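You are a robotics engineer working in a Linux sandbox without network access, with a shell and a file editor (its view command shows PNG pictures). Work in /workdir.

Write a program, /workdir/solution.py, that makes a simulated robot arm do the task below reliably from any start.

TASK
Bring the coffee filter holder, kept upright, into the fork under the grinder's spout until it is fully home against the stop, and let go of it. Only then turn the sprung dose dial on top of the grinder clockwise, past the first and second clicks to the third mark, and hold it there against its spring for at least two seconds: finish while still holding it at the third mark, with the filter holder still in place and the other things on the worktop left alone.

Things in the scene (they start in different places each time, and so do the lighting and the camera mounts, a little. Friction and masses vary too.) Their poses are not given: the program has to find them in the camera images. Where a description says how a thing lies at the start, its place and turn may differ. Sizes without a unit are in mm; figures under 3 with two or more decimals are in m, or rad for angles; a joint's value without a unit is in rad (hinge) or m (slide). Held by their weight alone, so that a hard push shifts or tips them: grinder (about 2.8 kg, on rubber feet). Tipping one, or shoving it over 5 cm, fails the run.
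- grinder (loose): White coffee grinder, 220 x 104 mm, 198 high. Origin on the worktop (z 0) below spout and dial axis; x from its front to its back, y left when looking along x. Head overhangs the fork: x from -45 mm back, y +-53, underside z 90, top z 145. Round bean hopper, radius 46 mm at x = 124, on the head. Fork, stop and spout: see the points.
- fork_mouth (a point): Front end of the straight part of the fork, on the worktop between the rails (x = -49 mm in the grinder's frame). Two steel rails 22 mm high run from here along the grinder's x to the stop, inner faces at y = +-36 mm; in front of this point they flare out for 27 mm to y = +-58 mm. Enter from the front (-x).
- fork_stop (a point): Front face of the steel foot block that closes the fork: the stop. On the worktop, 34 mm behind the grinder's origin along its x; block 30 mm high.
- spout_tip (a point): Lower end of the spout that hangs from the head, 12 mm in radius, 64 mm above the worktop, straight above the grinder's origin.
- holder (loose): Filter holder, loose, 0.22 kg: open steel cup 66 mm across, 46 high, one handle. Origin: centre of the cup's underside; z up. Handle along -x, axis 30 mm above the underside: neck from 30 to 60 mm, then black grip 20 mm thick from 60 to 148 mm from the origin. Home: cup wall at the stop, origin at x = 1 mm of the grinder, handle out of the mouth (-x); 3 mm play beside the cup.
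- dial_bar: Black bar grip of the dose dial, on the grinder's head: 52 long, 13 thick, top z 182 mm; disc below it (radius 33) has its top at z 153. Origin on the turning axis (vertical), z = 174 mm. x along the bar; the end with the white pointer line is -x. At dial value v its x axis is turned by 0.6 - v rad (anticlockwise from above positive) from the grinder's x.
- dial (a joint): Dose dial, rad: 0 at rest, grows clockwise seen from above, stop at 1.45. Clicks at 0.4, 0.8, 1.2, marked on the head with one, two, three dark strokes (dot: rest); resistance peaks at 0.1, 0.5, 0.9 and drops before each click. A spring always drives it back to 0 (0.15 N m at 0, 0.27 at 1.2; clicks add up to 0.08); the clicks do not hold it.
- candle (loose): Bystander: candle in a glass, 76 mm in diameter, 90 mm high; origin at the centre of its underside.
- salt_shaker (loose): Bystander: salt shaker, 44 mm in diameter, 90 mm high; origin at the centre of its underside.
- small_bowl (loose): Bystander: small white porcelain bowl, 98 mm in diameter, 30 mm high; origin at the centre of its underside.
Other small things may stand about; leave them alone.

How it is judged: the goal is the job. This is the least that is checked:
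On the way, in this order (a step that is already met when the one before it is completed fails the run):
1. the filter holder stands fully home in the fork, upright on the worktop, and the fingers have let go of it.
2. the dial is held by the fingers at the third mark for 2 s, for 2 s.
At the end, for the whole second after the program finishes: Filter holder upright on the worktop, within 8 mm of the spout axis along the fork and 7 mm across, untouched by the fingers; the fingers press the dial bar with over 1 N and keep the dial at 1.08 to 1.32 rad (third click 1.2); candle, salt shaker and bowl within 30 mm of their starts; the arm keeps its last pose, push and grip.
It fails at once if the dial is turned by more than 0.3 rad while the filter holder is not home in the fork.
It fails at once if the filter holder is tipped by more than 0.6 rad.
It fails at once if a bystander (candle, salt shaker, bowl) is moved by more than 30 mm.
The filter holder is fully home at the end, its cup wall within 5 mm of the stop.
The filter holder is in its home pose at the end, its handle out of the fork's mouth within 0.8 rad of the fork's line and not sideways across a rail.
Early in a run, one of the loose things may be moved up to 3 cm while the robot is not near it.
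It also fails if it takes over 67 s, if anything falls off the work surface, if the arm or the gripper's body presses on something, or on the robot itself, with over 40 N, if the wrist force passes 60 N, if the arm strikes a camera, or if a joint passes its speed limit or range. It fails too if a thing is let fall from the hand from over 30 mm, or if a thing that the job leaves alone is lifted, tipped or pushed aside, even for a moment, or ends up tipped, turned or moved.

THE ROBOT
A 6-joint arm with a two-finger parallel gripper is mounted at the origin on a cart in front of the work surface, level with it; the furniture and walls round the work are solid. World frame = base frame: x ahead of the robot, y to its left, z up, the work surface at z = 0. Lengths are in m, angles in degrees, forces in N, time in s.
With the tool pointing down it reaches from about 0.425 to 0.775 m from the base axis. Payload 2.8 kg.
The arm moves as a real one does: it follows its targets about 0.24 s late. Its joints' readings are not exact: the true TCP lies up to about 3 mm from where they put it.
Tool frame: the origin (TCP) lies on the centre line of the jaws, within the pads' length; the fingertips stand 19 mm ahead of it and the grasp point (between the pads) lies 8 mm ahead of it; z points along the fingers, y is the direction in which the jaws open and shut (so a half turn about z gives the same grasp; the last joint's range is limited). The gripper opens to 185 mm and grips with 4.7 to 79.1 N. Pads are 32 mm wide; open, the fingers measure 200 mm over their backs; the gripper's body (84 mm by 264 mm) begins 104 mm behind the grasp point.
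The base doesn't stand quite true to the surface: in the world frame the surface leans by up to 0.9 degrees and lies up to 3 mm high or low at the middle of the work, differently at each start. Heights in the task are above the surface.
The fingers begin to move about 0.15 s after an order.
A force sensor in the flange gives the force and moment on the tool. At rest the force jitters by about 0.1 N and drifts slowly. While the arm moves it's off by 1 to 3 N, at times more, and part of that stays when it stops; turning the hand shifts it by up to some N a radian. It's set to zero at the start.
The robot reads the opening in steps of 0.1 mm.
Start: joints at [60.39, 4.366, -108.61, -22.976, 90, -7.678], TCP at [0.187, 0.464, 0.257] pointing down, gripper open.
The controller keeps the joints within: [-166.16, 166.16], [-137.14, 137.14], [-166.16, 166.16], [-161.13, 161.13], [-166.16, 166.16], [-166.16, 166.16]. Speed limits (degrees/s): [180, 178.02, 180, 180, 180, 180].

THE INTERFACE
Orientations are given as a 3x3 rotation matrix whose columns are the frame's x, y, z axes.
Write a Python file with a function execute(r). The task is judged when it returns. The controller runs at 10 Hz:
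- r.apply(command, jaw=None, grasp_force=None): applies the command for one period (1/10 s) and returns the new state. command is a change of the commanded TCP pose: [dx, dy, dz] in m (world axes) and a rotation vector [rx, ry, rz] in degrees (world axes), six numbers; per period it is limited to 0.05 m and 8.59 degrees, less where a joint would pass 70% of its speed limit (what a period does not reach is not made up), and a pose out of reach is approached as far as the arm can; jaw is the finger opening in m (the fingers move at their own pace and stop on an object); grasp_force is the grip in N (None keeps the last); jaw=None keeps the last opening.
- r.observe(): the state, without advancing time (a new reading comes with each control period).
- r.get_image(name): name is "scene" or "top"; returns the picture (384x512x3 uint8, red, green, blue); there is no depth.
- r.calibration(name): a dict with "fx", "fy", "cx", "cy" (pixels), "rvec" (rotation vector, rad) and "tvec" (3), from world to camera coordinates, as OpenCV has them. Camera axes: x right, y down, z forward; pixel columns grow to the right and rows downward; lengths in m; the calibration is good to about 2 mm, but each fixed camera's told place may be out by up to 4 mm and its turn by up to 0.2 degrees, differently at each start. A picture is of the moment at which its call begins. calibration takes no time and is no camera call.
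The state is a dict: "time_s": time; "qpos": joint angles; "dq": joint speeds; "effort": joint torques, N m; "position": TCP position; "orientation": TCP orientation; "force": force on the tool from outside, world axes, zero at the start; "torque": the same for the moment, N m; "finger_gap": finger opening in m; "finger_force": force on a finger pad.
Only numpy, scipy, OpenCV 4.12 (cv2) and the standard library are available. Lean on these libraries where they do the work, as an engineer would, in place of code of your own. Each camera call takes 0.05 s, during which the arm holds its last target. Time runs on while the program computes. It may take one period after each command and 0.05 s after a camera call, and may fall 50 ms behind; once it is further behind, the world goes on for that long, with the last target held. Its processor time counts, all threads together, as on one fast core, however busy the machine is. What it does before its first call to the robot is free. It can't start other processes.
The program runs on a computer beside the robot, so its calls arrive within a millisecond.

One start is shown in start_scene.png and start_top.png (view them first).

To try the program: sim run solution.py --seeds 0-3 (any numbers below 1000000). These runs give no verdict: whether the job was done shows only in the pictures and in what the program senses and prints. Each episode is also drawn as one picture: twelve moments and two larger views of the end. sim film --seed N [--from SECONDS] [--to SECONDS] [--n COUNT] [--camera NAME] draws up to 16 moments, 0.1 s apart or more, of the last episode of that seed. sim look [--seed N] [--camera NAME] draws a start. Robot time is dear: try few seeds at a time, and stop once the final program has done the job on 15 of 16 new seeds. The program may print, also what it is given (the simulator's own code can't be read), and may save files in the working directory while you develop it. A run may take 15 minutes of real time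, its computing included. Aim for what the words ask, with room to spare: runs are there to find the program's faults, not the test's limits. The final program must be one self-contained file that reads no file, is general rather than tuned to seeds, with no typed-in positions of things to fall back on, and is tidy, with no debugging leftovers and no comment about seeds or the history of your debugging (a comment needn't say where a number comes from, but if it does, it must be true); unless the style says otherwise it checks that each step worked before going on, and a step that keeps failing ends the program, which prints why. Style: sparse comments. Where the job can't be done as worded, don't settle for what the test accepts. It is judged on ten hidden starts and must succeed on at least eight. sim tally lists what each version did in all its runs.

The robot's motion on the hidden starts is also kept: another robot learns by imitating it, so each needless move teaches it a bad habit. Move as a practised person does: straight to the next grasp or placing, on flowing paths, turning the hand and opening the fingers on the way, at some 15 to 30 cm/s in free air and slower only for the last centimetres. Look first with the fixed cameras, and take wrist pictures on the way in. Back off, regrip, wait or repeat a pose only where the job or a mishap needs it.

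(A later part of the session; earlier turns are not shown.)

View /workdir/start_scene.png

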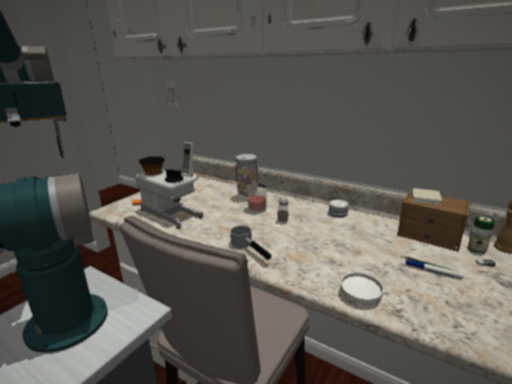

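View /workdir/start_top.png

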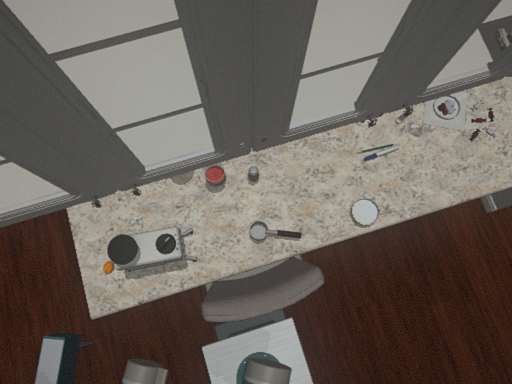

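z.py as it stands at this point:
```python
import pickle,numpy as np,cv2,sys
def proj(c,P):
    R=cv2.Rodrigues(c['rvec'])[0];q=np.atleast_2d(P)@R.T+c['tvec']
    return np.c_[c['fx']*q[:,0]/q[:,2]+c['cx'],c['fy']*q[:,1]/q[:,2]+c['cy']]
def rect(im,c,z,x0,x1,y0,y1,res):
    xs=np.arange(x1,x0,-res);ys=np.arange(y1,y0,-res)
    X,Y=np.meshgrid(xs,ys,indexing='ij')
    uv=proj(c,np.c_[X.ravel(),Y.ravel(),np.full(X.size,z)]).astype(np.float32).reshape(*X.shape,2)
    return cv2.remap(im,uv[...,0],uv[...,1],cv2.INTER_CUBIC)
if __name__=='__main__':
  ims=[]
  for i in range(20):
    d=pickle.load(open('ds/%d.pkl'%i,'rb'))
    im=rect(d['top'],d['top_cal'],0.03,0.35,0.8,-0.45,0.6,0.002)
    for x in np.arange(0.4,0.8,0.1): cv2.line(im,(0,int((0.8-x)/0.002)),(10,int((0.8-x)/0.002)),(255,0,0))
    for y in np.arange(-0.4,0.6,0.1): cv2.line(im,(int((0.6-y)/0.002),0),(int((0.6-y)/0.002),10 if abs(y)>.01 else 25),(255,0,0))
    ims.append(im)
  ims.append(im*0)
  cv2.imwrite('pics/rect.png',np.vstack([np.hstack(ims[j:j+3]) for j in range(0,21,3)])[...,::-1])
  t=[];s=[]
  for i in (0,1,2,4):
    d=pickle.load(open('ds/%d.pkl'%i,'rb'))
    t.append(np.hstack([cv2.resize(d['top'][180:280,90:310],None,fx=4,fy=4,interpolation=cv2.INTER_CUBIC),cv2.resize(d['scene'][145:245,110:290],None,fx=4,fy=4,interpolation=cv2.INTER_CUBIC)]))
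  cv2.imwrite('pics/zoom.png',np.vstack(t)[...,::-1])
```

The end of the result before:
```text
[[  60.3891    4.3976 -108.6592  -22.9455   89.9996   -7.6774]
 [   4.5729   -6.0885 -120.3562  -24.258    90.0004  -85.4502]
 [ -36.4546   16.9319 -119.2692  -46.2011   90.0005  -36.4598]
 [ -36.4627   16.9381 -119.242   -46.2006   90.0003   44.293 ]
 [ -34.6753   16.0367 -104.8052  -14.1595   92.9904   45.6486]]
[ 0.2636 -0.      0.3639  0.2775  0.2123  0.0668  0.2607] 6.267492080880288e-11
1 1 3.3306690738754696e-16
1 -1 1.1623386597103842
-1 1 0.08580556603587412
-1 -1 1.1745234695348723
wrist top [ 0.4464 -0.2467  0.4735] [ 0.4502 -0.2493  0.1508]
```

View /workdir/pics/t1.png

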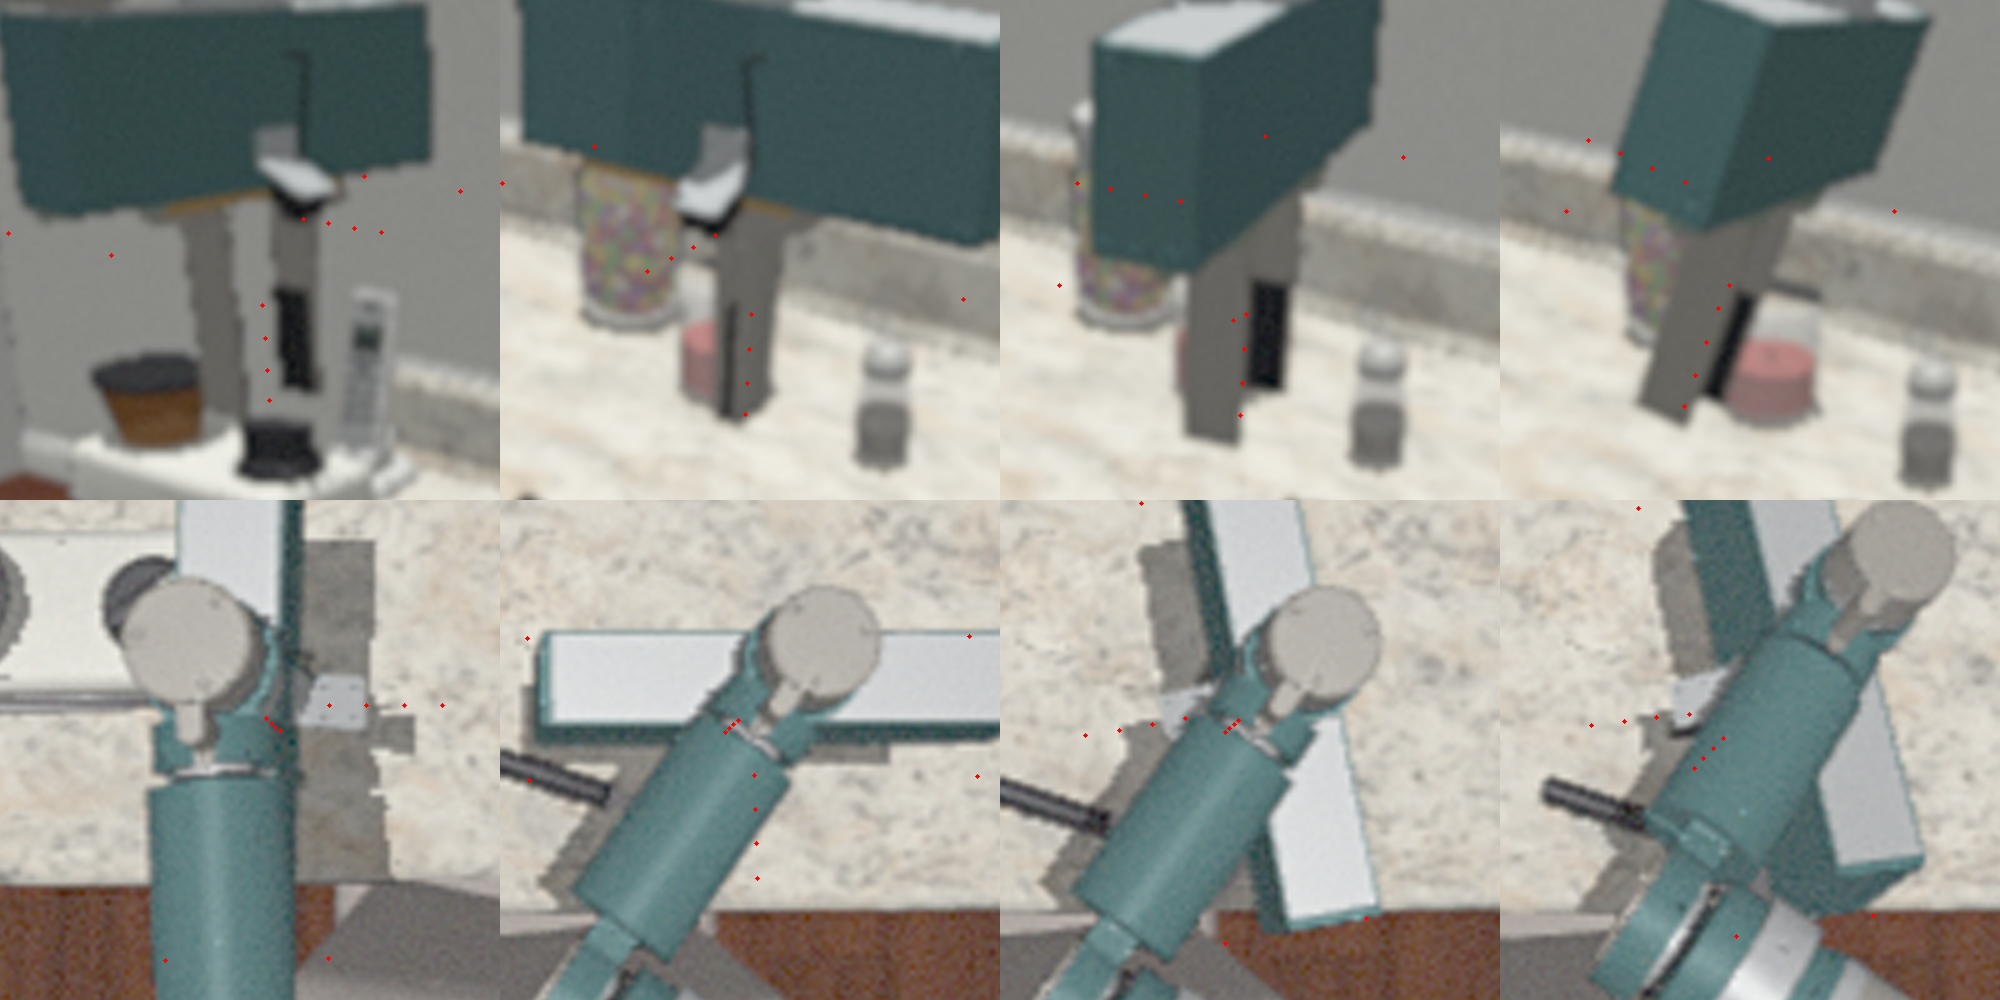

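```bash
cd /workdir; cat > vis.py <<'E'
import cv2
import numpy as np
from scipy import ndimage
from scipy.optimize import least_squares

cv2.setNumThreads(1)

# Planar poses are (x, y, yaw); hand poses are (x, y, z, yaw) of the TCP, pointing down.
CELL = 0.003
GRID_X, GRID_Y = np.arange(0.24, 0.78, CELL), np.arange(-0.62, 0.56, CELL)
GRID = np.stack(np.meshgrid(GRID_X, GRID_Y, indexing="ij"), -1)

HOPPER_X, HOPPER_R, LID_Z = 0.124, 0.046, 0.195
DISC_R, DISC_Z = 0.033, 0.150
CUP_R, CUP_H = 0.033, 0.046
GRIP_NEAR, GRIP_FAR, GRIP_R, GRIP_Z = 0.060, 0.148, 0.010, 0.030


def unit(yaw):
    return np.stack([np.cos(yaw), np.sin(yaw)], -1)


def wrap(angle):
    return (angle + np.pi) % (2 * np.pi) - np.pi


def place(points, x, y, yaw, z=0.0):
    c, s = np.cos(yaw), np.sin(yaw)
    px, py, pz = np.moveaxis(np.asarray(points, float), -1, 0)
    return np.stack(np.broadcast_arrays(x + c * px - s * py, y + s * px + c * py, z + pz), -1)


class View:
    def __init__(self, image, cal):
        self.cal = cal
        self.rot = cv2.Rodrigues(np.asarray(cal["rvec"], float))[0]
        self.eye = -self.rot.T @ cal["tvec"]
        self.rgb = image.astype(np.float32)
        self.value = self.rgb.max(axis=2)

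    def pixels(self, points):
        q = points @ self.rot.T + self.cal["tvec"]
        return (self.cal["fx"] * q[..., 0] / q[..., 2] + self.cal["cx"],
                self.cal["fy"] * q[..., 1] / q[..., 2] + self.cal["cy"])

    def sample(self, points, image=None):
        u, v = (a.astype(np.float32) for a in self.pixels(points))
        return cv2.remap(self.value if image is None else image, u, v, cv2.INTER_CUBIC, borderMode=cv2.BORDER_REPLICATE)

    def plan(self, z, image=None):
        return self.sample(np.dstack([GRID, np.full(GRID.shape[:2], z)]), image)


def mean_over(image, mask):
    return cv2.filter2D(image, -1, (mask / mask.sum()).astype(np.float32), borderType=cv2.BORDER_REPLICATE)

KX, KY = np.meshgrid(*[np.arange(-20, 21) * CELL] * 2, indexing="ij")
KR = np.hypot(KX, KY)

def ring(image, inner, outer):
    return mean_over(image, (KR >= inner) & (KR < outer))

def shifted(score, offset):
    dx, dy = np.round(offset / CELL)
    return cv2.warpAffine(score, np.float32([[1, 0, -dy], [0, 1, -dx]]), score.shape[::-1], flags=cv2.INTER_NEAREST, borderValue=-9)

def best_pose(score_at, yaws):
    best = (-np.inf, None)
    for yaw in yaws:
        _, top, _, (j, i) = cv2.minMaxLoc(score_at(yaw))
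        if top > best[0]:
            best = top, np.array([*GRID[i, j], yaw])
    return best

def search_grinder(view):
    def dark_disc(radius, z):
        shade = np.log(view.plan(z).clip(20))
        return ring(shade, radius + 0.002, radius + 0.010) - ring(shade, 0, radius - 0.002)
    dial, lid = dark_disc(DISC_R, DISC_Z), dark_disc(HOPPER_R, LID_Z)
    return best_pose(lambda yaw: dial + shifted(lid, HOPPER_X * unit(yaw)), np.radians(np.arange(0, 360, 3)))

def search_holder(view):
    shade = np.log(view.plan(GRIP_Z).clip(20))
    rim = ring(shade, 0.027, 0.034)
    cup = np.minimum(ring(shade, 0, 0.024), ring(shade, 0.038, 0.046)) - rim
    yaws = np.radians(np.arange(0, 180, 5))
    bars = {}
    def score(yaw):
        c, s = unit(yaw)
        key = round(np.degrees(yaw)) % 180
        if key not in bars:
            along, across = KX * c + KY * s, KY * c - KX * s
            band = lambda a, b: mean_over(shade, (abs(along) < 0.040) & (across > a) & (across < b))
            bars[key] = np.minimum(band(0.013, 0.022), band(-0.022, -0.013)) - band(-0.008, 0.008)
        return np.minimum(shifted(bars[key], -0.102 * unit(yaw)), 1.0) + 2 * np.minimum(cup, 0.3)
    return best_pose(score, np.radians(np.arange(0, 360, 5)))
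E
cat > tv.py <<'E'
import pickle,time,glob
from vis import *
from z import rect
np.set_printoptions(precision=3,suppress=True,linewidth=200)
out=[]
for i in range(20):
    d=pickle.load(open('ds/%d.pkl'%i,'rb'))
    t=time.process_time()
    v=View(d['top'],d['top_cal']);g=search_grinder(v);t1=time.process_time();h=search_holder(v)
    print(i,round(g[0],2),g[1]*[1,1,57.3],round(h[0],2),h[1]*[1,1,57.3],round(t1-t,3),round(time.process_time()-t1,3))
    x,y,_=h[1]
    out.append(rect(d['top'],d['top_cal'],0.046,x-.06,x+.06-1e-6,y-.06,y+.06-1e-6,0.0004)[:299,:299].copy())
    cv2.circle(out[-1],(150,150),82,(255,0,0))
cv2.imwrite('pics/cups.png',np.vstack([np.hstack(out[j:j+5]) for j in range(0,20,5)])[...,::-1])
E
python3 tv.py
```

View /workdir/pics/cups.png

```text
0 2.86 [ 0.471  0.01  78.006] 1.6 [  0.462  -0.167 265.02 ] 0.039 0.289
1 2.37 [ 0.507  0.193 90.007] 1.6 [  0.396  -0.242 250.018] 0.105 0.397
2 3.29 [ 0.48   0.094 99.007] 1.6 [  0.477  -0.353 300.022] 0.096 0.402
3 2.65 [ 0.486  0.124 78.006] 1.6 [  0.483  -0.377 260.019] 0.095 0.41
4 2.8 [ 0.468  0.067 78.006] 1.6 [  0.405  -0.293 215.016] 0.105 0.42
5 2.87 [ 0.462  0.244 84.006] 1.6 [  0.429  -0.314 295.022] 0.097 0.429
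6 2.09 [ 0.474  0.118 84.006] 1.48 [  0.405  -0.308 195.014] 0.106 0.424
7 2.54 [ 0.423  0.151 81.006] 1.6 [ 0.516 -0.23   0.   ] 0.104 0.427
8 2.51 [ 0.429  0.184 96.007] 1.59 [ 0.441 -0.272 20.001] 0.106 0.423
9 2.67 [ 0.483  0.133 96.007] 1.6 [  0.435  -0.38  300.022] 0.097 0.417
10 2.23 [ 0.471  0.133 81.006] 1.6 [  0.396  -0.302 120.009] 0.097 0.412
11 3.3 [ 0.45   0.046 78.006] 1.33 [  0.384  -0.257 160.012] 0.105 0.411
12 2.92 [ 0.459  0.154 81.006] 1.6 [  0.501  -0.242 310.023] 0.098 0.417
13 2.09 [ 0.441  0.193 81.006] 1.35 [  0.453  -0.125 250.018] 0.097 0.414
14 2.89 [ 0.489  0.013 96.007] 1.6 [  0.441  -0.365 310.023] 0.097 0.413
15 1.85 [ 0.435  0.142 78.006] 1.6 [  0.402  -0.296 270.02 ] 0.099 0.42
16 2.94 [ 0.495  0.181 84.006] 1.6 [  0.42   -0.224 120.009] 0.106 0.415
17 2.01 [ 0.447  0.115 84.006] 1.51 [ 0.471 -0.185 90.007] 0.105 0.41
18 2.97 [ 0.51   0.175 78.006] 1.6 [ 0.399 -0.227 85.006] 0.096 0.412
19 1.89 [ 0.474  0.277 78.006] 1.6 [  0.495  -0.362 305.022] 0.096 0.411
```

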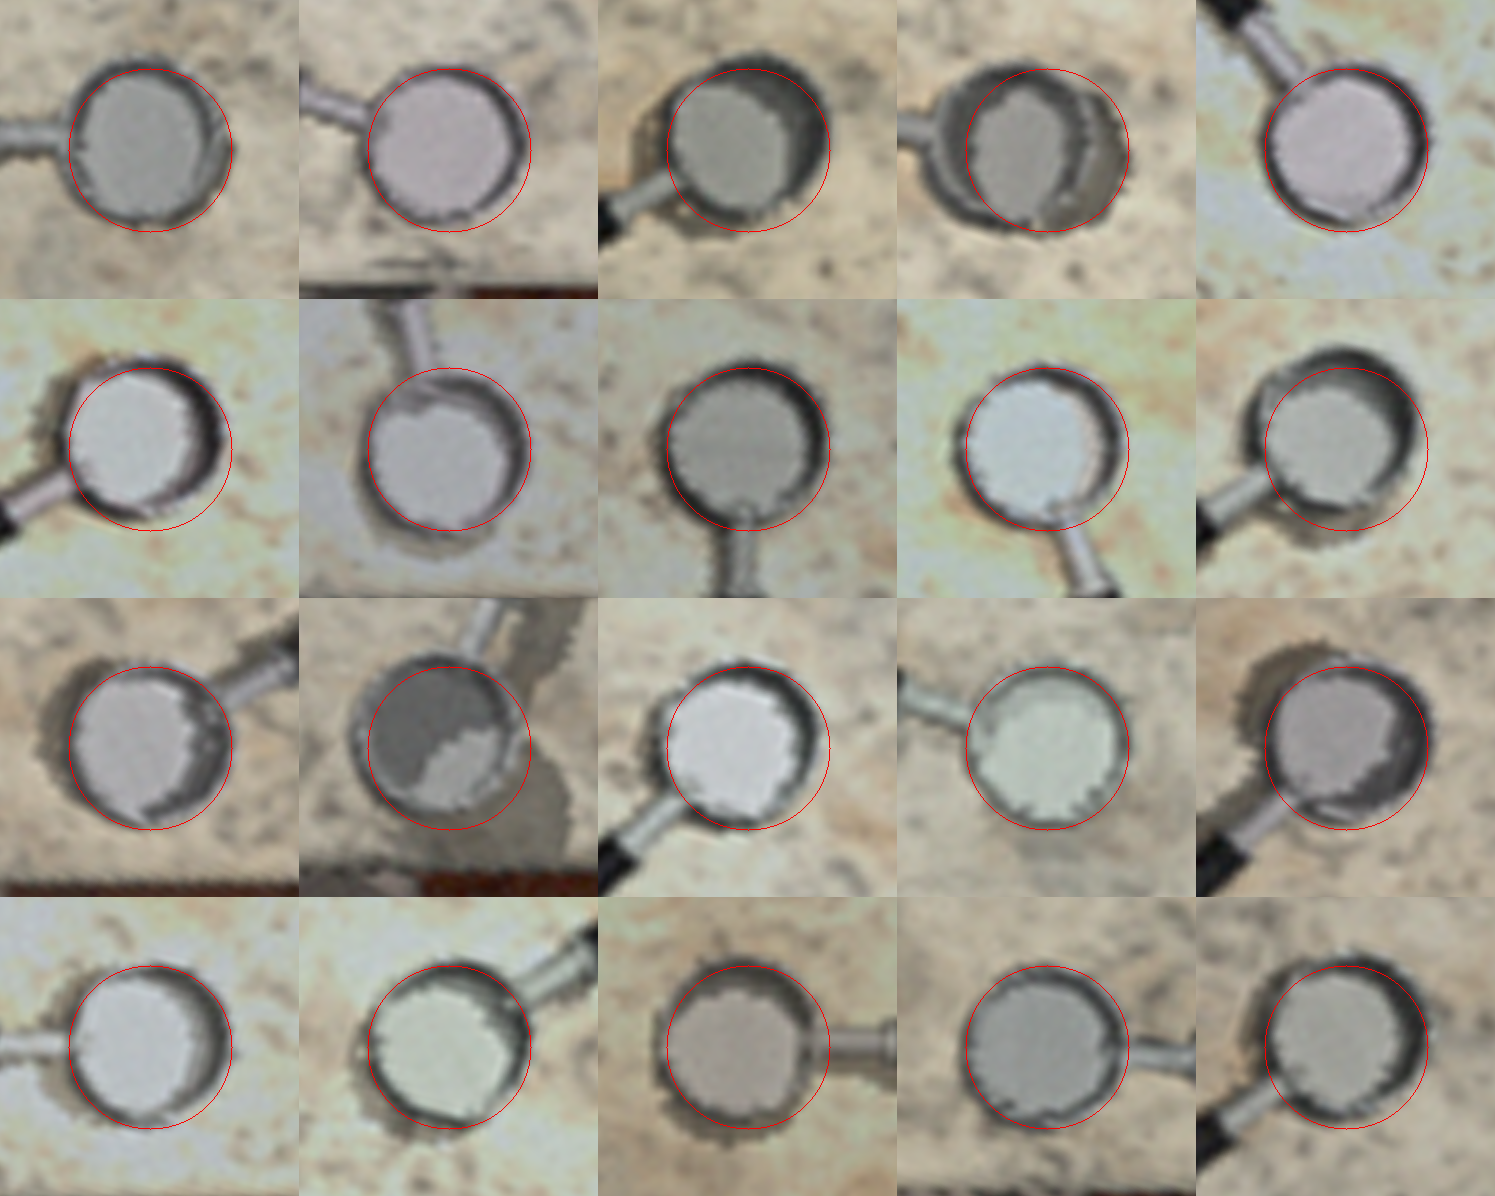

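```bash
cd /workdir; python3 - <<'E'
s=open('vis.py').read()
i=s.index('def search_holder')
s=s[:i].replace('CELL = 0.003','CELL = 0.004').replace('np.arange(-20, 21)','np.arange(-14, 15)')+'''def search_holder(view):
    shade = np.log(view.plan(GRIP_Z).clip(20))
    cup = np.minimum(ring(shade, 0, 0.024), ring(shade, 0.038, 0.046)) - ring(shade, 0.027, 0.034)
    def score(yaw):
        c, s = unit(yaw)
        strip = mean_over(shade, (abs(KX * c + KY * s) < 0.038) & (abs(KY * c - KX * s) < 0.006))
        side = 0.019 * unit(yaw + np.pi / 2)
        grip = np.minimum(shifted(strip, side), shifted(strip, -side)) - strip
        return shifted(grip, -0.102 * unit(yaw)) + 2 * cup.clip(max=0.3)
    return best_pose(score, np.radians(np.arange(0, 360, 7.5)))

def circle(x, radius, z, count):
    out = unit(np.linspace(0, 2 * np.pi, count, endpoint=False))
    return np.c_[out * radius + (x, 0), np.full(count, z), out]

def edge(start, end, z, normal, count):
    return np.c_[np.linspace(start, end, count), np.tile((z, *normal), (count, 1))]

GRINDER_EDGES = np.vstack([circle(0, DISC_R, DISC_Z, 40), circle(HOPPER_X, HOPPER_R, LID_Z, 48)])
HOLDER_EDGES = np.vstack([edge((-0.066, side * GRIP_R), (-0.140, side * GRIP_R), GRIP_Z, (0, side), 20) for side in (1, -1)]
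   + [edge((-x, -0.004), (-x, 0.004), GRIP_Z, (side, 0), 4) for x, side in ((GRIP_NEAR, 1), (GRIP_FAR, -1))])

def fit_edges(view, edges, pose, z=0.0, reaches=(0.010, 0.006, 0.004), dbg=None):
    points, normals = edges[:, :3], np.c_[edges[:, 3:], np.zeros(len(edges))]
    for reach in reaches:
        steps = np.arange(-reach - 0.002, reach + 0.0021, 0.0005)
        lines = place(points[:, None] + normals[:, None] * steps[:, None], *pose, z)
        profile = view.sample(lines)
        rise = (profile[:, 8:] - profile[:, :-8]) / (profile[:, :-8] + 40)**0.5
        peak = rise.argmax(axis=1)
        rows = np.arange(len(peak))
        good = (peak > 0) & (peak < rise.shape[1] - 1) & (profile[rows, peak + 8] > 1.25 * profile[rows, peak])
        if good.sum() < 8:
            return pose, 0.0
        seen, across = lines[rows, peak + 4][good], place(normals[good], 0, 0, pose[2])
        misfit = lambda p: ((place(points[good], *p, z) - seen) * across).sum(axis=1)
        fit = least_squares(lambda p: np.r_[misfit(p), 0.05 * (p - pose)[:2]], pose, loss="soft_l1", f_scale=0.0007, x_scale=(1, 1, 10), max_nfev=12)
        pose = fit.x
    if dbg is not None:
        e=np.full(len(edges),np.nan);e[good]=-misfit(pose);dbg.append(e)
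    return pose, np.sum(abs(misfit(pose)) < 0.002) / len(edges)
'''
open('vis.py','w').write(s)
E
cat > tv.py <<'E'
import pickle,time,glob
from vis import *
np.set_printoptions(precision=4,suppress=True,linewidth=200)
A=[];B=[];eg=[];eh=[]
def patch(v,pose,z,x0,x1,w):
    X,Y=np.meshgrid(np.arange(x0,x1,.0005),np.arange(w,-w,-.0005))
    return v.sample(place(np.dstack([X,Y,X*0+z]),*pose),v.rgb)
for i in range(20):
    d=pickle.load(open('ds/%d.pkl'%i,'rb'))
    t=time.process_time()
    v=View(d['top'],d['top_cal']);g=search_grinder(v);h=search_holder(v);t1=time.process_time()
    G=fit_edges(v,GRINDER_EDGES,g[1],dbg=eg);H=fit_edges(v,HOLDER_EDGES,h[1],dbg=eh);t2=time.process_time()
    v2=View(d['top2'],d['top_cal']);G2=fit_edges(v2,GRINDER_EDGES,g[1]);H2=fit_edges(v2,HOLDER_EDGES,h[1])
    print(i,round(g[0],2),G[0]*[1,1,57.3],round(G[1],2),round(h[0],2),H[0]*[1,1,57.3],round(H[1],2),round(t1-t,3),round(t2-t1,3),((G2[0]-G[0])*[1e3,1e3,57.3]).round(1),((H2[0]-H[0])*[1e3,1e3,57.3]).round(1))
    A.append(patch(v,G[0],.148,-.1,.2,.08));B.append(patch(v,H[0],.03,-.17,.05,.045))
print(np.nanmean(eg,0).round(4)*1e3,np.nanmean(eh,0).round(4)*1e3)
a=np.mean(A,0);b=np.mean(B,0)
for x in (-.148,-.06,-.033,.033):
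    for bb in B+[b]: cv2.line(bb,(int((x+.17)/.0005),40),(int((x+.17)/.0005),60),(255,0,0))
cv2.imwrite('pics/cups.png',np.vstack([np.hstack((B+[b]*4)[j:j+4]) for j in range(0,24,4)])[...,::-1].clip(0,255).astype(np.uint8))
cv2.imwrite('pics/gr.png',cv2.resize(a,None,fx=2,fy=2)[...,::-1].clip(0,255).astype(np.uint8))
E
python3 tv.py
```

View /workdir/pics/cups.png

View /workdir/pics/gr.png

```text
0 2.8 [ 0.472   0.0091 77.3109] 0.92 1.8 [  0.4656  -0.1692 266.882 ] 0.75 0.145 0.013 [ 0.1 -0.  -0. ] [ 0.1  1.6 -0. ]
1 2.41 [ 0.5088  0.1915 91.0353] 0.86 1.91 [  0.3993  -0.2423 251.4384] 0.92 0.143 0.012 [0.1 0.1 0.1] [ 0.7  1.7 -0. ]
2 3.37 [ 0.4796  0.0924 98.7166] 0.86 2.37 [  0.4852  -0.3541 301.1936] 0.92 0.145 0.01 [-0.1 -0.  -0. ] [-0.9 -0.7 -0.6]
3 2.72 [ 0.4876  0.1239 79.2475] 0.95 2.14 [  0.4853  -0.3604 258.7745] 0.88 0.144 0.011 [ 0.  -0.   0.1] [ 0.4 -0.   0.2]
4 2.79 [ 0.469   0.0659 78.9309] 0.89 2.29 [  0.4107  -0.2947 219.4106] 0.81 0.144 0.011 [-0.1  0.1 -0.2] [-1.3 -1.8  0.3]
5 2.87 [ 0.4599  0.244  83.5765] 0.94 2.11 [  0.4346  -0.3126 299.2739] 0.96 0.144 0.01 [ 0.1 -0.1  0.1] [ 0.  -0.1  0. ]
6 2.1 [ 0.4746  0.1172 85.8768] 1.0 1.52 [  0.4065  -0.3088 194.3434] 0.85 0.144 0.01 [-0.  0. -0.] [ 0.   0.1 -0.1]
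7 2.48 [ 0.4234  0.1531 82.6257] 0.84 2.2 [ 0.52   -0.2297 -2.1565] 0.85 0.143 0.009 [ 0.1 -0.1  0.1] [-0.2 -0.4 -0.2]
8 2.51 [ 0.4293  0.185  95.3401] 0.94 1.53 [ 0.4418 -0.2723 20.0773] 0.88 0.143 0.011 [-0.  -0.1 -0. ] [-0.1  0.4  0.1]
9 2.7 [ 0.4818  0.1311 94.911 ] 0.89 2.17 [  0.4442  -0.3783 304.6561] 0.96 0.144 0.011 [0.  0.  0.1] [-0.4 -0.2 -0.1]
10 2.29 [ 0.4707  0.1331 80.3719] 0.98 1.85 [  0.4023  -0.3061 119.3874] 0.73 0.142 0.011 [ 0.1  0.  -0. ] [-2.1  1.6  0.7]
11 3.3 [ 0.4499  0.0443 77.7555] 0.8 1.54 [  0.3911  -0.2526 155.8084] 0.88 0.141 0.012 [ 0.3 -0.1  0.1] [ 0.  -0.8  0.4]
12 2.91 [ 0.4592  0.1527 81.5539] 0.85 2.22 [  0.5045  -0.2379 312.7342] 0.92 0.142 0.012 [ 0.  -0.   0.1] [0.2 0.2 0.2]
13 2.08 [ 0.4417  0.1919 83.0302] 0.91 1.44 [  0.4575  -0.1251 252.8282] 0.83 0.141 0.011 [ 0.   0.1 -0.1] [-0.1  0.1 -0.1]
14 2.89 [ 0.4909  0.0122 97.0657] 0.88 1.79 [  0.4444  -0.3686 312.0469] 1.0 0.143 0.012 [-0.1  0.1  0. ] [-0.1  0.  -0.1]
15 1.84 [ 0.4353  0.1407 78.452 ] 1.0 1.59 [  0.4051  -0.2965 271.2024] 0.96 0.144 0.01 [-0.1 -0.  -0. ] [ 0.2 -0.2  0.2]
16 2.95 [ 0.4962  0.1812 85.232 ] 0.91 2.16 [  0.4244  -0.2282 122.0491] 0.9 0.146 0.011 [0.1 0.1 0.1] [ 0.1 -0.2  0. ]
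17 2.03 [ 0.4471  0.1137 85.7595] 0.99 1.56 [ 0.4776 -0.1874 87.5986] 0.92 0.145 0.011 [-0.1 -0.1 -0.1] [ 0.1 -0.5 -0.1]
18 3.06 [ 0.5107  0.1752 79.443 ] 0.84 2.15 [ 0.4006 -0.2277 86.0287] 0.88 0.144 0.013 [-0.1 -0.2 -0.1] [-0.8 -6.2  0.1]
19 1.92 [ 0.4755  0.2774 78.8983] 0.88 2.04 [  0.5005  -0.362  305.9955] 0.9 0.144 0.011 [ 0.1 -0.   0. ] [ 0.9 -0.4  0.3]
[-1.2 -1.7 -1.3 -1.5 -1.6 -1.4 -1.3 -1.3 -1.2 -0.9 -1.  -1.3 -1.3 -1.3 -1.5 -1.6 -1.9 -1.7 -1.6 -1.6 -1.6 -1.7 -1.6 -1.6 -1.7 -1.3 -1.4 -1.2 -1.2 -1.2 -1.1 -1.3 -1.3 -1.2 -1.3 -1.2 -1.1 -1.3 -1.2
 -1.4 -0.5 -0.4 -0.4 -0.5 -0.5 -0.5 -0.7 -0.9 -0.7 -0.5 -0.6 -0.4 -0.3 -0.2 -0.2 -0.2 -0.  -0.3 -0.  -0.3 -0.4 -0.2 -0.5 -0.3 -0.  -0.5 -0.4 -0.6 -0.5 -0.6 -0.2 -0.5 -0.7 -0.3 -0.6 -0.6 -0.7 -0.3
 -0.5 -0.2 -0.2 -0.2 -0.3 -0.1 -0.2 -0.5 -0.3 -0.4] [-0.6 -0.4 -0.4 -0.4 -0.5 -0.8 -0.6 -0.9 -0.7 -0.5 -0.7 -0.6 -0.6 -0.6 -0.5 -0.6 -0.6 -0.7 -0.6 -0.7 -0.3 -0.5 -0.7 -0.6 -0.7 -0.5 -0.6 -0.6 -0.5 -0.6 -0.4 -0.5 -0.6 -0.5 -0.7 -0.6 -0.7 -0.7 -0.8
 -0.9 -1.5 -1.9 -1.9 -1.9 -2.  -1.8 -1.6 -1.5]
```

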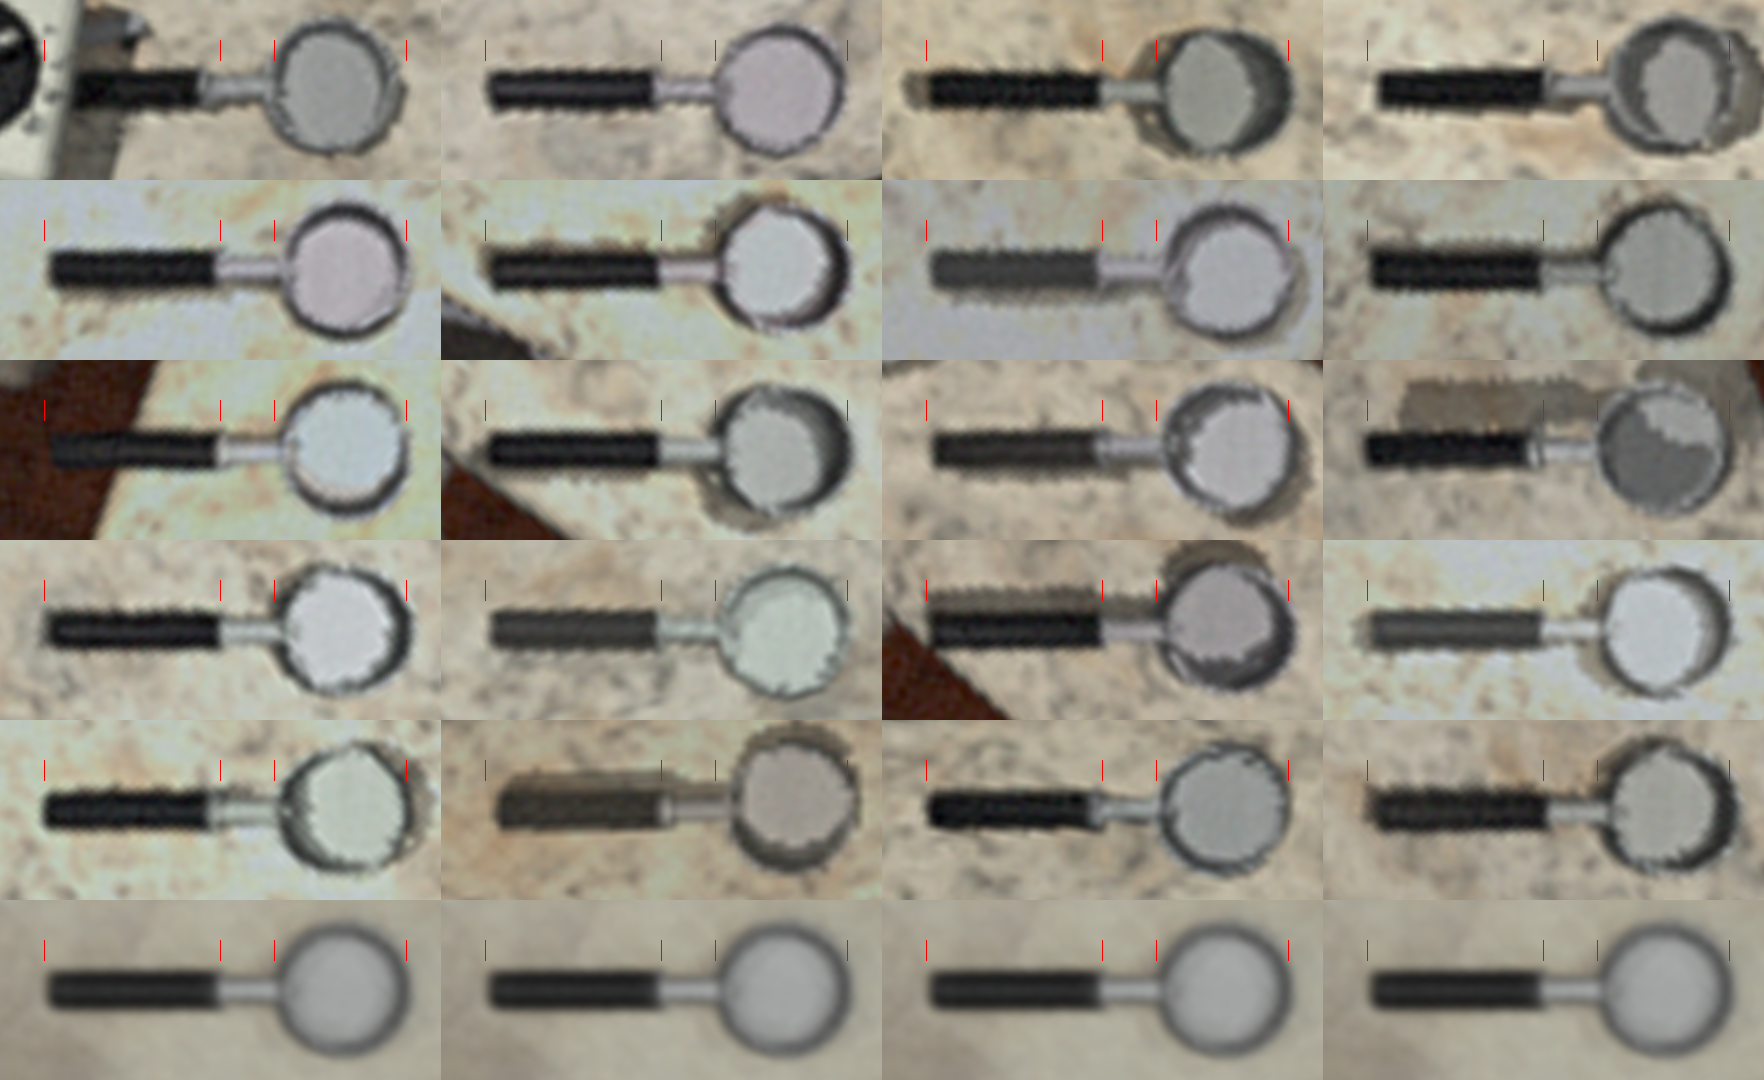

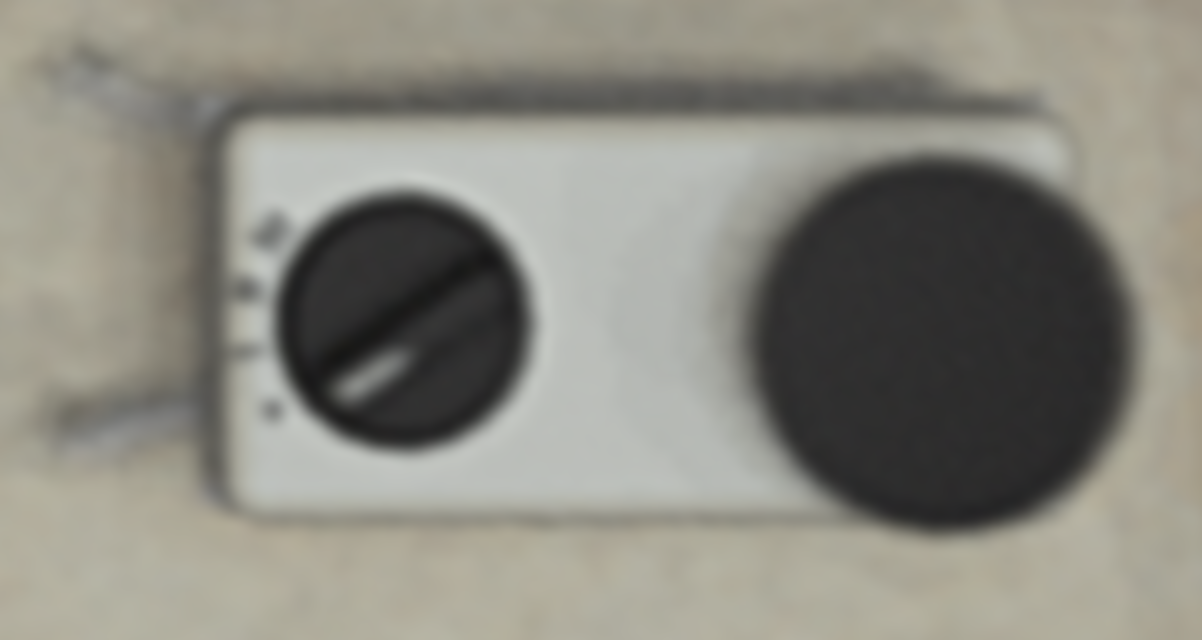

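```bash
cd /workdir; mkdir -p watch; cat > w.py <<'E'
import numpy as np, cv2, pickle, os
def execute(r):
    d={'state':r.observe()}
    for n in ('scene','top'):
        d[n]=r.get_image(n); d[n+'_cal']=r.calibration(n)
    d['top2']=r.get_image('top');d['scene2']=d['scene']
    name='%d'%abs(d['top_cal']['tvec'][0]*1e7)
    last=d['top'];
    while r.observe()['time_s']<8:
        for k in range(2): s=r.apply(np.zeros(6))
        im=r.get_image('top')
        df=cv2.GaussianBlur(np.abs(cv2.GaussianBlur(im.astype(np.float32)-last,(0,0),1)).max(2),(0,0),1)
        if (df>20).sum()>5:
            v,u=np.nonzero(df>20);print(round(s['time_s'],2),len(u),u.mean().round(),v.mean().round())
        last=im
    d['last']=last
    print(name);pickle.dump(d,open('/workdir/watch/%s.pkl'%name,'wb'))
E
sim run w.py --seeds 20-27 | grep -v -E "peaks|printed"
```

```text
seed 20: ran (9.45 s)
    900523
seed 21: ran (9.45 s)
    234776
seed 22: ran (9.45 s)
    265433
seed 23: ran (9.45 s)
    505799
seed 24: ran (9.45 s)
    1252287
seed 25: ran (9.45 s)
    595086
seed 26: ran (9.45 s)
    28883
seed 27: ran (9.45 s)
    326592
seed 20 drawn, picture: /workdir/pics/film_29_20.png
seed 21 drawn, picture: /workdir/pics/film_29_21.png
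seed 22 drawn, picture: /workdir/pics/film_29_22.png
seed 23 drawn, picture: /workdir/pics/film_29_23.png
seed 24 drawn, picture: /workdir/pics/film_29_24.png
seed 25 drawn, picture: /workdir/pics/film_29_25.png
seed 26 drawn, picture: /workdir/pics/film_29_26.png
seed 27 drawn, picture: /workdir/pics/film_29_27.png
8 run
```

```bash
cd /workdir; cat > a3.py <<'E'
import pickle,glob,numpy as np,cv2
from vis import *
np.set_printoptions(precision=3,suppress=True,linewidth=200)
o=[]
for k,f in enumerate(sorted(glob.glob('watch/*.pkl'))):
    d=pickle.load(open(f,'rb'));pickle.dump(d,open('ds/%d.pkl'%(20+k),'wb'))
    df=cv2.GaussianBlur(np.abs(cv2.GaussianBlur(d['last'].astype(np.float32)-d['top'],(0,0),1)).max(2),(0,0),1)
    v=View(d['top'],d['top_cal'])
    print(f,df.max(),search_grinder(v),search_holder(v));o.append(d['last'][100:320])
cv2.imwrite('pics/w.png',np.vstack([np.hstack(o[j:j+2]) for j in range(0,8,2)])[...,::-1])
E
python3 a3.py
```

View /workdir/pics/w.png

```text
watch/1252287.pkl 5.790128 (2.416487216949463, array([0.416, 0.06 , 1.571])) (2.1402812004089355, array([ 0.392, -0.32 ,  4.581]))
watch/234776.pkl 7.924357 (1.8234138488769531, array([0.492, 0.076, 1.414])) (1.7328907251358032, array([ 0.436, -0.084,  1.702]))
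watch/265433.pkl 5.946721 (2.602785587310791, array([0.508, 0.08 , 1.623])) (2.224945068359375, array([ 0.428, -0.08 ,  1.833]))
watch/28883.pkl 5.389564 (2.0909667015075684, array([ 0.46 , -0.008,  1.623])) (1.7937465906143188, array([ 0.52 , -0.268,  0.654]))
watch/326592.pkl 8.350938 (3.136259078979492, array([0.488, 0.052, 1.466])) (2.3176026344299316, array([ 0.436, -0.176,  4.581]))
watch/505799.pkl 7.298796 (2.89764142036438, array([0.432, 0.068, 1.361])) (1.3480730056762695, array([ 0.556, -0.44 ,  4.843]))
watch/595086.pkl 5.664313 (1.891228199005127, array([0.428, 0.036, 1.518])) (1.018568515777588, array([ 0.396, -0.14 ,  2.094]))
watch/900523.pkl 7.3977356 (2.8287038803100586, array([0.428, 0.22 , 1.571])) (1.2442269325256348, array([ 0.52 , -0.224,  1.571]))
```

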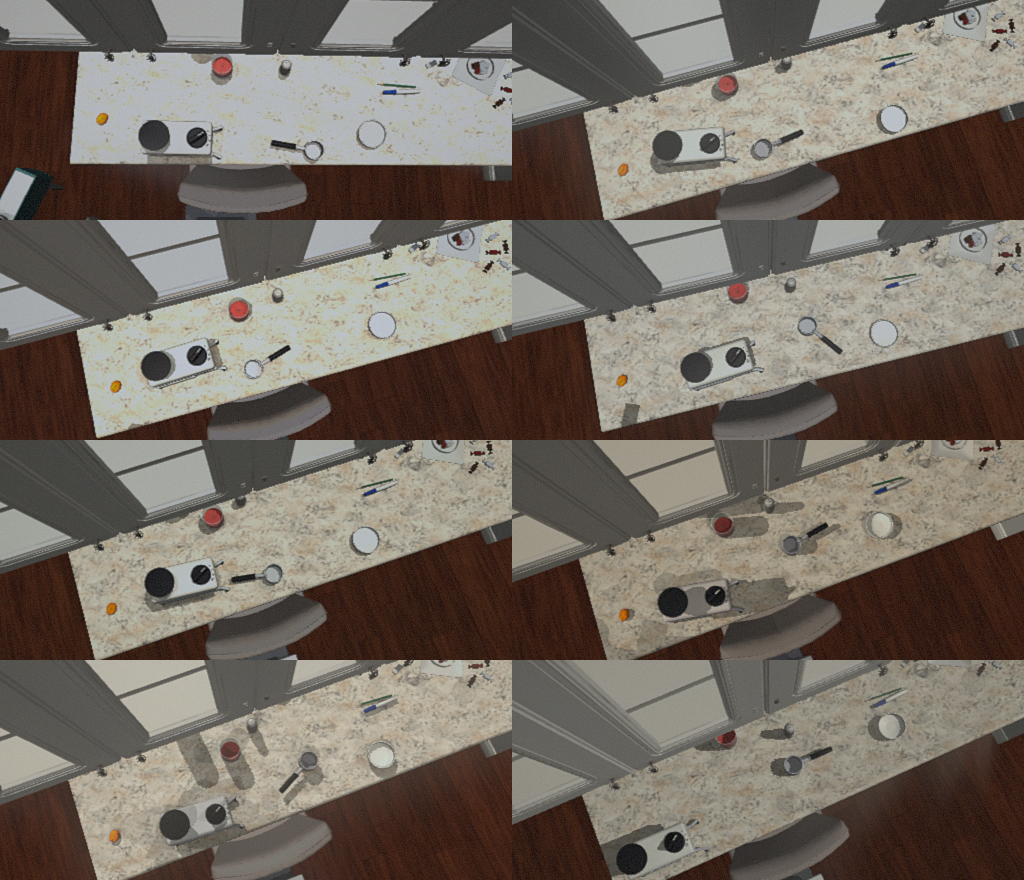

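```bash
cd /workdir; cat > a4.py <<'E'
import pickle,glob,numpy as np,cv2
from vis import *
np.set_printoptions(precision=2,suppress=True,linewidth=200)
def maps(top,scene):
    shade = np.log(top.plan(GRIP_Z).clip(20))
    g=cv2.Sobel(shade,-1,0,1)/8+1j*cv2.Sobel(shade,-1,1,0)/8
    tw=g*g/(abs(g)+1e-6)*np.minimum(1,0.12/(abs(g)+1e-6))
    m=(KR>0.025)&(KR<0.037);k=m*np.exp(2j*np.arctan2(KY,KX))/m.sum()
    rnd=cv2.filter2D(tw.real.astype(np.float32),-1,k.real)+cv2.filter2D(tw.imag.astype(np.float32),-1,k.imag)
    out=ring(shade, 0.038, 0.046) - ring(shade, 0.027, 0.034)
    s=np.log(scene.plan(0.025).clip(20));dk=np.percentile(s,75)-ring(s,0,0.025)
    return shade,rnd,out,dk
for i in range(28):
    d=pickle.load(open('ds/%d.pkl'%i,'rb'))
    top=View(d['top'],d['top_cal']);scene=View(d['scene'],d['scene_cal'])
    shade,rnd,out,dk=maps(top,scene)
    res=[]
    for yaw in np.radians(np.arange(0,360,7.5)):
        c, s = unit(yaw)
        strip = mean_over(shade, (abs(KX * c + KY * s) < 0.038) & (abs(KY * c - KX * s) < 0.006))
        side = 0.019 * unit(yaw + np.pi / 2)
        grip = shifted(np.minimum(shifted(strip, side), shifted(strip, -side)) - strip, -0.104 * unit(yaw))
        res.append((grip.clip(max=1.2)+12*rnd,grip))
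    S=np.array([r[0] for r in res]);k,a,b=np.unravel_index(S.argmax(),S.shape)
    far=np.hypot(*(GRID-GRID[a,b]).transpose(2,0,1))>0.03
    S2=np.where(far,S,-9);k2,a2,b2=np.unravel_index(S2.argmax(),S.shape)
    print(i,GRID[a,b],k*7.5,np.array([S[k,a,b],res[k][1][a,b],12*rnd[a,b],out[a,b],dk[a,b]]),'|',GRID[a2,b2],np.array([S[k2,a2,b2],res[k2][1][a2,b2],12*rnd[a2,b2],out[a2,b2],dk[a2,b2]]))
E
python3 a4.py
```

```text
0 [ 0.47 -0.17] 270.0 [2.14 1.19 0.95 0.43 0.76] | [0.48 0.02] [2.05 1.01 1.03 1.31 0.94]
1 [ 0.4  -0.24] 255.0 [2.2  1.26 1.   0.35 1.03] | [ 0.46 -0.05] [ 1.31  1.27  0.11 -0.01  0.02]
2 [ 0.48 -0.36] 300.0 [2.19 1.73 0.99 0.6  0.9 ] | [ 0.37 -0.19] [ 1.54  1.54  0.34 -0.21  0.41]
3 [ 0.49 -0.36] 262.5 [2.05 1.41 0.85 0.43 0.79] | [ 0.48 -0.4 ] [1.26 1.22 0.06 0.03 0.46]
4 [ 0.41 -0.3 ] 217.5 [2.24 1.45 1.04 0.63 0.84] | [0.48 0.08] [1.31 0.18 1.12 1.52 1.02]
5 [ 0.44 -0.31] 300.0 [2.11 1.51 0.91 0.7  1.02] | [0.48 0.27] [1.33 0.24 1.1  1.31 1.42]
6 [ 0.4  -0.31] 195.0 [1.95 0.92 1.02 0.47 0.68] | [ 0.67 -0.11] [1.21 0.29 0.92 0.08 0.48]
7 [ 0.52 -0.23] 0.0 [2.32 1.54 1.12 0.8  0.97] | [ 0.31 -0.21] [1.56 1.59 0.36 0.31 0.75]
8 [ 0.44 -0.27] 22.5 [1.9  0.93 0.97 0.54 0.66] | [0.44 0.21] [1.28 0.22 1.06 1.19 1.04]
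9 [ 0.45 -0.38] 307.5 [2.17 1.54 0.97 0.37 0.96] | [ 0.32 -0.21] [1.61 1.38 0.41 0.25 0.76]
10 [ 0.4 -0.3] 120.0 [2.17 1.25 0.97 0.59 0.6 ] | [ 0.49 -0.49] [ 1.27  1.17  0.11 -0.01 -0.01]
11 [ 0.39 -0.26] 157.5 [1.96 1.29 0.76 0.21 0.5 ] | [0.47 0.05] [1.42 0.26 1.17 1.69 0.61]
12 [ 0.5  -0.24] 315.0 [2.14 1.26 0.94 0.62 0.99] | [ 0.38 -0.09] [ 1.37  1.41  0.17 -0.09 -0.02]
13 [ 0.46 -0.13] 255.0 [1.87 0.95 0.92 0.24 0.78] | [0.45 0.22] [1.2  0.08 1.12 1.13 1.03]
14 [ 0.44 -0.37] 307.5 [2.13 1.18 0.95 0.3  0.55] | [ 0.31 -0.2 ] [1.62 1.21 0.42 0.34 0.48]
15 [ 0.4 -0.3] 270.0 [1.98 0.99 0.99 0.51 0.8 ] | [0.45 0.16] [1.24 0.15 1.1  0.96 1.14]
16 [ 0.42 -0.22] 120.0 [2.13 1.43 0.93 0.54 1.01] | [0.52 0.2 ] [1.35 0.26 1.08 1.39 1.22]
17 [ 0.47 -0.18] 90.0 [1.91 0.93 0.98 0.54 0.81] | [0.46 0.13] [1.32 0.18 1.14 1.14 0.94]
18 [ 0.4  -0.23] 82.5 [2.18 1.17 1.01 0.47 0.78] | [ 0.38 -0.44] [ 1.34  1.24  0.14 -0.24  0.  ]
19 [ 0.5  -0.36] 307.5 [2.16 1.44 0.96 0.65 0.72] | [ 0.38 -0.19] [ 1.47  1.39  0.27 -0.2   0.23]
20 [ 0.39 -0.32] 262.5 [2.17 1.19 0.98 0.62 0.92] | [0.43 0.07] [1.29 0.21 1.08 1.17 1.14]
21 [ 0.44 -0.09] 97.5 [2.12 1.18 0.94 0.31 1.04] | [0.5  0.09] [1.27 0.21 1.05 1.03 1.19]
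22 [ 0.43 -0.08] 105.0 [2.14 1.62 0.94 0.35 0.77] | [0.52 0.1 ] [1.27 0.19 1.08 1.35 0.82]
23 [ 0.52 -0.27] 37.5 [2.3  1.19 1.11 0.54 0.77] | [ 0.36 -0.39] [ 1.17  1.07  0.1  -0.12  0.  ]
24 [ 0.43 -0.18] 262.5 [2.13 1.27 0.93 0.36 0.78] | [0.48 0.05] [1.66 1.27 0.46 0.08 1.  ]
25 [ 0.53 -0.23] 97.5 [1.91 1.25 0.71 0.22 0.65] | [ 0.57 -0.43] [ 1.35  1.19  0.16 -0.05  0.05]
26 [ 0.5  -0.32] 300.0 [1.87 1.07 0.8  0.3  0.8 ] | [ 0.4  -0.14] [ 1.2   1.03  0.17  0.   -0.01]
27 [ 0.52 -0.23] 90.0 [2.08 1.14 0.95 0.17 0.22] | [ 0.54 -0.19] [1.42 0.75 0.67 0.19 0.23]
```

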